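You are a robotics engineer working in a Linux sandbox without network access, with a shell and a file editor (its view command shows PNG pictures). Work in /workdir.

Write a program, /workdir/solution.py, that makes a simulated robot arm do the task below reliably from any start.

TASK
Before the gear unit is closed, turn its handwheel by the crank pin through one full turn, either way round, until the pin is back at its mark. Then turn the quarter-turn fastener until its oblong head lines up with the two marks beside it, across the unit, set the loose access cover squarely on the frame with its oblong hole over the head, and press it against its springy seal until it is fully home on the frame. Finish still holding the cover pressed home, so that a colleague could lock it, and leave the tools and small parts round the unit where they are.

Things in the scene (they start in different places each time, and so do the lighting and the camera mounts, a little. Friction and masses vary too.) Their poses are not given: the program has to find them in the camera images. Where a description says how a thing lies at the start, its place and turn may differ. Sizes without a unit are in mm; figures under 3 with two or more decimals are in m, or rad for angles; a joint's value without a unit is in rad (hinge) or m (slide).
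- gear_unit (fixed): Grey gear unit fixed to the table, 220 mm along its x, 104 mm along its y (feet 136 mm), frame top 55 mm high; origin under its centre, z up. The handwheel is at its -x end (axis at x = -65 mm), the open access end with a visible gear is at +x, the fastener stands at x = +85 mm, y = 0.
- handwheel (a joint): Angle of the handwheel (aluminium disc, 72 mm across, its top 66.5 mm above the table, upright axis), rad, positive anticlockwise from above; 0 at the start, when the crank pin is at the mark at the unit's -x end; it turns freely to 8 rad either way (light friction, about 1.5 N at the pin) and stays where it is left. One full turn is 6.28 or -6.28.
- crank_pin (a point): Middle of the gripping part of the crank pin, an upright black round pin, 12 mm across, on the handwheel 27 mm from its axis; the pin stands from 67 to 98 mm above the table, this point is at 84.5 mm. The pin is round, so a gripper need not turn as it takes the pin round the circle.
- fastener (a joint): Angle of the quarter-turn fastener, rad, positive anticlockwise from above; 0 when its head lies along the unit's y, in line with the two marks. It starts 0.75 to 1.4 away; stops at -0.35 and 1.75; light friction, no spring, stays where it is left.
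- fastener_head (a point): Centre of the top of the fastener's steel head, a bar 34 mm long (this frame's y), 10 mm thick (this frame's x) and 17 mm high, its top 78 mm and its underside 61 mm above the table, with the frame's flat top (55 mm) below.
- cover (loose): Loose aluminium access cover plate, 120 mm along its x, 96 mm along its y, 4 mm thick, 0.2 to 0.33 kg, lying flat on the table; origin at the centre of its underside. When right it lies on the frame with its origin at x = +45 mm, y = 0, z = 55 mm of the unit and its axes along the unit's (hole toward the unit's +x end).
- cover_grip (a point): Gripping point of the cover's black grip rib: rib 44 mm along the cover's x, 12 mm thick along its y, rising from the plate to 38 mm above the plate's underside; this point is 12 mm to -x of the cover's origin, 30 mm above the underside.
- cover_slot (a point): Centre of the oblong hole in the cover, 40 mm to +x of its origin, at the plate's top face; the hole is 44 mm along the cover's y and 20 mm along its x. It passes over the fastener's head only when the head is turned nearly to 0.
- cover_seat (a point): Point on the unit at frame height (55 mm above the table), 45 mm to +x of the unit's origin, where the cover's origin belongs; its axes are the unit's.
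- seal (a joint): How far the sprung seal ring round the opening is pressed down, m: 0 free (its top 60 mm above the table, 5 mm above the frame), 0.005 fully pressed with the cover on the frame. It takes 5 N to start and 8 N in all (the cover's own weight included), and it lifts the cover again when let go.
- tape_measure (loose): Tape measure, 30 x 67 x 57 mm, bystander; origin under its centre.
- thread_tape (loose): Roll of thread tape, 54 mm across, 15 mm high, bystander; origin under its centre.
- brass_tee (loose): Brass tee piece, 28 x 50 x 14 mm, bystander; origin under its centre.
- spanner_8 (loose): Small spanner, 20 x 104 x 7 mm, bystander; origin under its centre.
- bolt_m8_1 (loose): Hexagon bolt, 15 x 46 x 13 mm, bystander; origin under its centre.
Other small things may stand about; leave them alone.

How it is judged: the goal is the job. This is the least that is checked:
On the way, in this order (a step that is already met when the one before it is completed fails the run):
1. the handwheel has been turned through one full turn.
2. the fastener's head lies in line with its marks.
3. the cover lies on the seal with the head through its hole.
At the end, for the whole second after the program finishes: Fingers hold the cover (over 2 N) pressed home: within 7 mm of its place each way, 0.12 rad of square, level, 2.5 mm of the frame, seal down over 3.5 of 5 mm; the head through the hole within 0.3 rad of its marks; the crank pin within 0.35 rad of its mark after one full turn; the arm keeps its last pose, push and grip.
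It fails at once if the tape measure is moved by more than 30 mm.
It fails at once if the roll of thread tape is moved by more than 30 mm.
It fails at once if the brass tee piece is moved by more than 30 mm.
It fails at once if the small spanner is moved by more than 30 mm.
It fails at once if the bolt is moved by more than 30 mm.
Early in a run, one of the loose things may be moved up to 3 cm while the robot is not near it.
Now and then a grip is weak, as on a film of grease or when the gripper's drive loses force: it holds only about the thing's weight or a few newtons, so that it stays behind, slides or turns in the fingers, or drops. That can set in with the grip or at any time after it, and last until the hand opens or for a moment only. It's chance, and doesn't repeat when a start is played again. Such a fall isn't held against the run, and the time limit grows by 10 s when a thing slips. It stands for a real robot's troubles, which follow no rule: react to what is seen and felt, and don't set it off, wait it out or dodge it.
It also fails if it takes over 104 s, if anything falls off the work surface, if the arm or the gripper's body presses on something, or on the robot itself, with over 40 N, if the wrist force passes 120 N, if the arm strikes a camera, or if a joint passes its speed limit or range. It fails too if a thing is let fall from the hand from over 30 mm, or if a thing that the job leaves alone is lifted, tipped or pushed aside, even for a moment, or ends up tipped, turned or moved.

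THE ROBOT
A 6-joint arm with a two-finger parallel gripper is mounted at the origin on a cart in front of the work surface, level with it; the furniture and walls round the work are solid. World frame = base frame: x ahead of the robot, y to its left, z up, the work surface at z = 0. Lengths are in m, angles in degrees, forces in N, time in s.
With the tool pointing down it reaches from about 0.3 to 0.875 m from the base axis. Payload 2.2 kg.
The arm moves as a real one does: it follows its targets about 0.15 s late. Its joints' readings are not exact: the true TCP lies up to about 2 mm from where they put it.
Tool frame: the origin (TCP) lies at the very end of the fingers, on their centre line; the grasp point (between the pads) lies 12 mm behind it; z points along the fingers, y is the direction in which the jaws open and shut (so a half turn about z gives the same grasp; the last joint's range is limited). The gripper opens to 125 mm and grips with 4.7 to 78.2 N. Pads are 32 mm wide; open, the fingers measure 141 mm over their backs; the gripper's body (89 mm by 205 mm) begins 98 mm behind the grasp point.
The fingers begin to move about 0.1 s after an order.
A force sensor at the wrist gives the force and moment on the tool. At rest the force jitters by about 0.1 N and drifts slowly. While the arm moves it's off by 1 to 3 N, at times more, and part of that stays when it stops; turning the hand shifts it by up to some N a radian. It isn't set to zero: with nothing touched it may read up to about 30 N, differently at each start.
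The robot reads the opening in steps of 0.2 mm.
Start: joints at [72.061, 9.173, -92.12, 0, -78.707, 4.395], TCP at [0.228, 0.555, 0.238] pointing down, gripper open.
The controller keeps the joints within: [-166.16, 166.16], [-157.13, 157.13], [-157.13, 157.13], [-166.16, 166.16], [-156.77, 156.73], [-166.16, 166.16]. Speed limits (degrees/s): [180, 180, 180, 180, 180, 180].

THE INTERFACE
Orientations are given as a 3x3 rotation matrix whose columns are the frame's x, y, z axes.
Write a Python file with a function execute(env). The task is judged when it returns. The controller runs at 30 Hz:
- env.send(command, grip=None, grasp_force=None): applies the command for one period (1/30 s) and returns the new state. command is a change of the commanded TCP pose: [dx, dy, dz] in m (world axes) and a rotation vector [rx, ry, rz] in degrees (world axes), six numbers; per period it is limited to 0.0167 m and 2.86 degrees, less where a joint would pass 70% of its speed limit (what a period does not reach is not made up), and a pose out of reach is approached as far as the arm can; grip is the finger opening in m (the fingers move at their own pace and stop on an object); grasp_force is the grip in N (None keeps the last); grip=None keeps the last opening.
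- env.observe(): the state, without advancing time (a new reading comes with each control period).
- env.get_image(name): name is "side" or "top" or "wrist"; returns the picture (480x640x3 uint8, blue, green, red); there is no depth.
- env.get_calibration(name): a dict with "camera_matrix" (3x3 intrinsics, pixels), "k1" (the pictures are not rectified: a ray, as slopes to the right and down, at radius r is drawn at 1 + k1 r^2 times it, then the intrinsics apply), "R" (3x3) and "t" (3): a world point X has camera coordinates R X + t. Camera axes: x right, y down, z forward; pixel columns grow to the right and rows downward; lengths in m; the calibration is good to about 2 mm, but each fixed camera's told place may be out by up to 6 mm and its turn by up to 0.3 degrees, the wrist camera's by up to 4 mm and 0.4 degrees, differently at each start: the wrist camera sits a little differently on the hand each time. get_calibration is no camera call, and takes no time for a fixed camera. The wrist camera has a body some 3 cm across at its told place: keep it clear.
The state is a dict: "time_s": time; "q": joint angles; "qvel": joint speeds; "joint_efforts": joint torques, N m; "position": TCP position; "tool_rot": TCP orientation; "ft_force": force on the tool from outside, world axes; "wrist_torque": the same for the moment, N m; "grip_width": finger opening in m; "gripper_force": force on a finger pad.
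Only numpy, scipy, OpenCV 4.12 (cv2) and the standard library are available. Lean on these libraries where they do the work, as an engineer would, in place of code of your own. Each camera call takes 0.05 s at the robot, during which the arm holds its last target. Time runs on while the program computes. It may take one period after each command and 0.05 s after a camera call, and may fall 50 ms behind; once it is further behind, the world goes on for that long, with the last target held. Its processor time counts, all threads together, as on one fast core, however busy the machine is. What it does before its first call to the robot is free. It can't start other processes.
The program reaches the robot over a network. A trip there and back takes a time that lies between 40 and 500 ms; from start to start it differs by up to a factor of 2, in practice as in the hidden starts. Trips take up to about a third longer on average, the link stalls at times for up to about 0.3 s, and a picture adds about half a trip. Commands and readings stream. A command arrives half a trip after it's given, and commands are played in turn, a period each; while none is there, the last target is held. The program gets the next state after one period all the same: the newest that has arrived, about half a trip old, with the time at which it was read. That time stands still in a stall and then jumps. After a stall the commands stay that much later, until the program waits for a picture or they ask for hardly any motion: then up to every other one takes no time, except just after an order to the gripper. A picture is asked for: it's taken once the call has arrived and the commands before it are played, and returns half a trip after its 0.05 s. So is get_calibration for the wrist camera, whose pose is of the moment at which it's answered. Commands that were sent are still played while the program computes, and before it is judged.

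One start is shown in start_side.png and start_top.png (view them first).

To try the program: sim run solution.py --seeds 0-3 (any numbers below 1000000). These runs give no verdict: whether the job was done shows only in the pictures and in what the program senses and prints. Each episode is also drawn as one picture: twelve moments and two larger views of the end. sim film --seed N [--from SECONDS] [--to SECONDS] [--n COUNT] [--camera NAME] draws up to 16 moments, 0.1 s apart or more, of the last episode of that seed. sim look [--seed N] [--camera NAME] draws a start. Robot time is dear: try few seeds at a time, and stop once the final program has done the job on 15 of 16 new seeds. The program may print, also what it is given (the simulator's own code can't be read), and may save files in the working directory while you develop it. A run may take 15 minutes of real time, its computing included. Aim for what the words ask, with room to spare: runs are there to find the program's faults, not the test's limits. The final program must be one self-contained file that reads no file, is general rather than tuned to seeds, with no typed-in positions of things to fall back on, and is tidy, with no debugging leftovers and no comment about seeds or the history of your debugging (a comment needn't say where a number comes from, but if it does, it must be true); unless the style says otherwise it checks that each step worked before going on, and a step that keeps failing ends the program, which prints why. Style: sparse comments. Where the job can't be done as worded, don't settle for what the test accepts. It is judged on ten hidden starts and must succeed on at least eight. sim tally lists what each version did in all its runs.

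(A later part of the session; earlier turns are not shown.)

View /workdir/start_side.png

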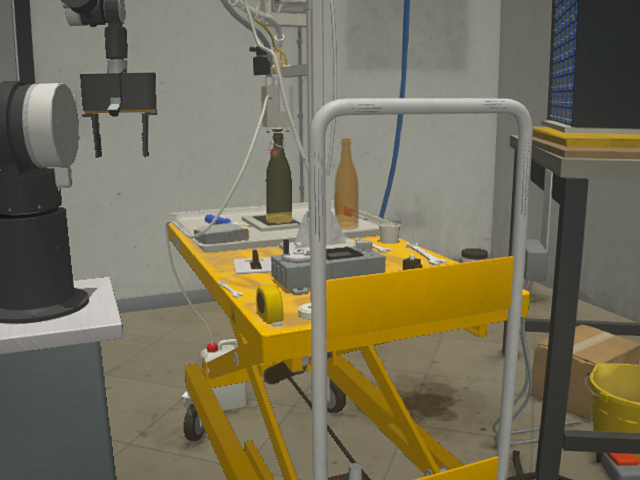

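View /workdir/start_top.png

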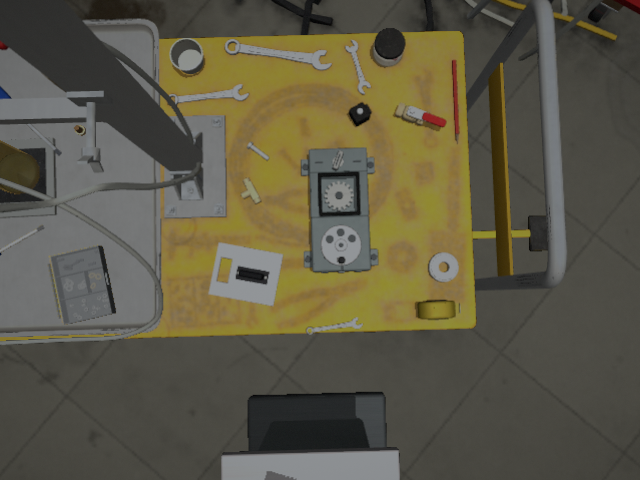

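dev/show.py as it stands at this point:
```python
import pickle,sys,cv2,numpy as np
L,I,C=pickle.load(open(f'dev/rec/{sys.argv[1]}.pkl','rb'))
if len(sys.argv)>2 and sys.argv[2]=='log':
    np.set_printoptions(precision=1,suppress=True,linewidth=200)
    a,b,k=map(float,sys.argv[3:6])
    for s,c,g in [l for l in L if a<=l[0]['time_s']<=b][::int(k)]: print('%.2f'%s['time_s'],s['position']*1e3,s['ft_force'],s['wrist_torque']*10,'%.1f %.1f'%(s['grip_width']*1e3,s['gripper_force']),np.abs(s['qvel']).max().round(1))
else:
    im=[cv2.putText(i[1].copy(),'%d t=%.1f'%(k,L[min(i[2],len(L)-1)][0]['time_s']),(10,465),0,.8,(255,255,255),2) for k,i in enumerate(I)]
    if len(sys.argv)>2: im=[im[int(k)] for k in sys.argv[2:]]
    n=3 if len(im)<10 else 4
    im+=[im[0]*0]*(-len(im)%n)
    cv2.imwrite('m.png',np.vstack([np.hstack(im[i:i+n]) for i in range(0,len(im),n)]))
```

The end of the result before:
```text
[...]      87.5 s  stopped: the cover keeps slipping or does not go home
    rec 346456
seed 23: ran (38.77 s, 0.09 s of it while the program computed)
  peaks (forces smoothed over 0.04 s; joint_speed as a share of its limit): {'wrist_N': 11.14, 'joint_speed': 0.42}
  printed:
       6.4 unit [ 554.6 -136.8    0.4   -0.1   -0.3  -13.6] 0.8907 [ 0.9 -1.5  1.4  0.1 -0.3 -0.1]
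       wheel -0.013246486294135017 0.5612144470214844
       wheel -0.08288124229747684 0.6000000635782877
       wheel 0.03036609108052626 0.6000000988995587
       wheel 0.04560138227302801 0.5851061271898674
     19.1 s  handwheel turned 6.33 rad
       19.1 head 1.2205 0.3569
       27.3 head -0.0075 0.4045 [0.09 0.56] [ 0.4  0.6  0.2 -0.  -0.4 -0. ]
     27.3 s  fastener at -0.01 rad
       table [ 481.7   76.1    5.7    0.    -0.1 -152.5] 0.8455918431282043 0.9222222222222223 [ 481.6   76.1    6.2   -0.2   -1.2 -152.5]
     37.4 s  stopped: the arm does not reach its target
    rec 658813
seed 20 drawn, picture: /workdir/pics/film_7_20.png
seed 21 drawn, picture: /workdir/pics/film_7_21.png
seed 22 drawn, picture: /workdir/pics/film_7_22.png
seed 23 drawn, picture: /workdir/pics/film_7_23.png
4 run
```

```bash
cd /workdir; python3 dev/show.py 411477; cp m.png m1.png;  python3 dev/show.py 511602; cp m.png m2.png; python3 dev/show.py 658813 log 27 38 8; python3 - <<'E'
import pickle,numpy as np
L,I,C=pickle.load(open('/workdir/dev/rec/658813.pkl','rb'))
for s,c,g in L[-330::15]: print(round(s['time_s'],1),s['q'].round(1),c.round(4))
E
```

View /workdir/m1.png

View /workdir/m2.png

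```text
27.00 [ 612.5 -109.7  124.8] [-20.2   2.6  -1.7] [-1.  -0.4 -1.3] 29.9 0.0 0.3
27.47 [ 612.6 -109.7  125. ] [-19.6   2.5  -1.2] [-0.6 -0.5 -1.2] 30.3 0.0 1.5
27.73 [601.3 -90.7 123.8] [-19.1   1.6   0.7] [-2.1 -1.2 -1.6] 94.0 0.0 44.1
28.00 [566.2 -27.4 122.1] [-18.6   2.5  -1.6] [-0.8 -0.5 -2.5] 119.8 0.0 66.9
28.27 [527.4  41.1 119.4] [-19.9   4.2  -1.4] [-0.8 -0.4 -3.5] 120.0 0.0 71.0
28.53 [496.1  95.5 117.2] [-20.7   5.1  -3. ] [ 0.8  0.2 -4.3] 120.0 0.0 30.9
28.80 [491.  103.9 116.2] [-20.4   5.5  -1.5] [-0.8 -0.3 -4.5] 120.0 0.0 1.7
29.26 [490.3 103.7 115. ] [-20.4   5.7  -1.5] [-0.7 -0.6 -4.4] 119.6 0.0 1.0
29.52 [489.   98.9 114.2] [-20.6   6.4  -2. ] [-0.3 -0.6 -4.5] 58.3 0.0 25.8
29.79 [487.3  81.8 114.4] [-20.7   6.6  -1.7] [-0.8 -0.4 -5.2] 38.0 0.0 11.2
30.06 [489.5  76.9 107.9] [-19.6   7.3  -0.1] [-0.7 -0.9 -5.5] 38.0 0.0 12.0
30.32 [486.3  76.1  64.8] [-19.5   7.6  -2.9] [-0.8 -0.4 -5.4] 38.0 0.0 14.9
30.59 [488.   76.4  51.9] [-19.7   7.   -1.1] [-0.7 -0.8 -5.5] 38.0 0.0 1.4
30.86 [488.2  76.3  51.6] [-20.2   6.7  -1.2] [-0.8 -0.5 -5.4] 38.0 0.0 0.2
31.12 [487.7  76.2  51.1] [-19.9   6.8  -1.2] [-0.9 -0.6 -5.3] 38.0 0.0 0.1
31.39 [487.7  76.2  51. ] [-19.8   6.9  -1.4] [-0.7 -0.6 -5.4] 38.0 0.0 0.1
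31.66 [487.7  76.1  51. ] [-19.8   7.   -1.2] [-0.7 -0.5 -5.5] 38.0 0.0 0.1
31.93 [487.7  76.2  51. ] [-19.9   6.9  -1.3] [-0.8 -0.5 -5.4] 38.0 0.0 0.1
32.28 [487.7  76.2  51. ] [-19.9   6.9  -1.2] [-0.8 -0.5 -5.4] 38.0 0.0 0.1
32.55 [487.7  76.2  50.9] [-19.9   6.8  -1.4] [-0.8 -0.6 -5.3] 38.0 0.0 0.2
32.82 [487.7  76.2  50.9] [-19.8   6.8  -1.2] [-0.8 -0.5 -5.4] 38.0 0.0 0.1
33.08 [487.6  76.5  50.9] [-19.8   6.9  -1.3] [-0.7 -0.6 -5.4] 38.0 0.0 0.1
33.35 [487.6  76.7  50.9] [-19.9   6.9  -1.2] [-0.8 -0.6 -5.4] 38.0 0.0 0.1
33.62 [487.6  76.7  50.9] [-19.8   6.9  -1.2] [-0.7 -0.5 -5.4] 38.0 0.0 0.1
33.88 [487.6  76.6  50.9] [-19.6   6.8  -1.4] [-0.8 -0.5 -5.5] 38.0 0.0 0.1
34.15 [487.6  76.6  50.9] [-19.8   6.8  -1.4] [-0.6 -0.6 -5.4] 38.0 0.0 0.1
34.52 [487.6  76.6  50.9] [-19.8   6.8  -1.3] [-0.8 -0.8 -5.4] 38.0 0.0 0.1
34.78 [487.6  76.6  50.9] [-19.8   6.9  -1.2] [-0.7 -0.5 -5.4] 38.0 0.0 0.1
35.05 [487.6  76.6  50.9] [-20.    6.8  -1.4] [-0.7 -0.5 -5.4] 38.0 0.0 0.1
35.32 [487.6  76.6  51. ] [-19.8   6.8  -1.3] [-0.7 -0.5 -5.4] 38.0 0.0 0.2
35.58 [487.5  76.6  51. ] [-19.9   7.   -1.4] [-0.6 -0.6 -5.5] 38.0 0.0 0.1
35.85 [487.5  76.6  51. ] [-19.8   6.7  -1.4] [-0.7 -0.5 -5.5] 38.0 0.0 0.1
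36.12 [487.5  76.6  51. ] [-19.9   6.7  -1.5] [-0.7 -0.5 -5.4] 38.0 0.0 0.1
36.38 [487.4  76.6  51. ] [-19.9   6.7  -1.6] [-0.6 -0.6 -5.5] 38.0 0.0 0.1
36.65 [487.4  76.5  51. ] [-20.1   6.8  -1.5] [-0.6 -0.5 -5.4] 38.0 0.0 0.1
37.01 [487.4  76.5  51. ] [-19.7   6.8  -1.5] [-0.8 -0.5 -5.5] 38.0 0.0 0.1
37.27 [487.4  76.5  51. ] [-20.    6.6  -1.5] [-0.9 -0.5 -5.4] 38.0 0.0 0.1
25.7 [ -9.8  24.9 -92.3  -0.1 -63.   93.8] [0.     0.     0.0049 0.     0.     0.    ]
26.2 [ -9.8  21.9 -90.4  -0.  -67.5  93.8] [-0.0017  0.0032  0.0007  0.      0.      0.    ]
26.7 [ -6.3  17.4 -94.9   0.  -67.7  97.1] [0. 0. 0. 0. 0. 0.]
27.4 [ -5.9  16.9 -95.5   0.  -67.6  97.7] [-1.900e-03  3.300e-03 -2.000e-04  0.000e+00 -0.000e+00 -5.358e-01]
27.9 [   0.2   11.  -102.8   -0.   -66.1  114.4] [-4.9000e-03  8.6000e-03 -4.0000e-04 -0.0000e+00 -0.0000e+00 -1.3778e+00]
28.4 [  14.2    2.3 -113.     0.   -64.6  148. ] [-0.0003  0.0005 -0.     -0.      0.     -0.0765]
29.1 [  17.2    1.1 -114.4   -0.   -64.4  155.3] [-0.     -0.0002  0.     -0.      0.     -0.0892]
29.6 [  16.     0.6 -115.    -0.   -64.4  161.5] [-1.000e-04 -8.000e-04  0.000e+00 -0.000e+00 -0.000e+00 -4.462e-01]
30.1 [  14.     1.2 -116.2    0.3  -62.4  166.1] [ 0.      0.     -0.0043  0.      0.      0.    ]
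30.6 [  14.     5.  -118.     0.3  -56.9  166.1] [0. 0. 0. 0. 0. 0.]
31.1 [  14.     5.1 -118.     0.3  -56.9  166.1] [0. 0. 0. 0. 0. 0.]
31.6 [  14.     5.1 -118.     0.3  -56.9  166.1] [0. 0. 0. 0. 0. 0.]
32.2 [  14.     5.1 -118.     0.3  -56.9  166.1] [-0.      0.0002  0.     -0.015  -0.0041 -0.0124]
32.7 [  14.     5.1 -118.     0.3  -56.9  166.1] [0. 0. 0. 0. 0. 0.]
33.2 [  14.     5.1 -118.     0.3  -56.9  166.1] [0. 0. 0. 0. 0. 0.]
33.7 [  14.1    5.1 -118.     0.3  -56.9  166.2] [0. 0. 0. 0. 0. 0.]
34.2 [  14.1    5.1 -118.     0.3  -56.9  166.2] [0. 0. 0. 0. 0. 0.]
34.8 [  14.1    5.1 -118.     0.3  -56.9  166.2] [-0.0001  0.0002  0.     -0.0209 -0.0046 -0.0159]
35.3 [  14.1    5.1 -118.     0.3  -56.9  166.2] [0. 0. 0. 0. 0. 0.]
35.8 [  14.1    5.1 -118.     0.3  -56.9  166.2] [0. 0. 0. 0. 0. 0.]
36.3 [  14.1    5.1 -118.     0.3  -56.9  166.2] [0. 0. 0. 0. 0. 0.]
36.9 [  14.1    5.1 -118.     0.3  -56.9  166.2] [-0.      0.0001  0.     -0.011  -0.0035 -0.008 ]
```

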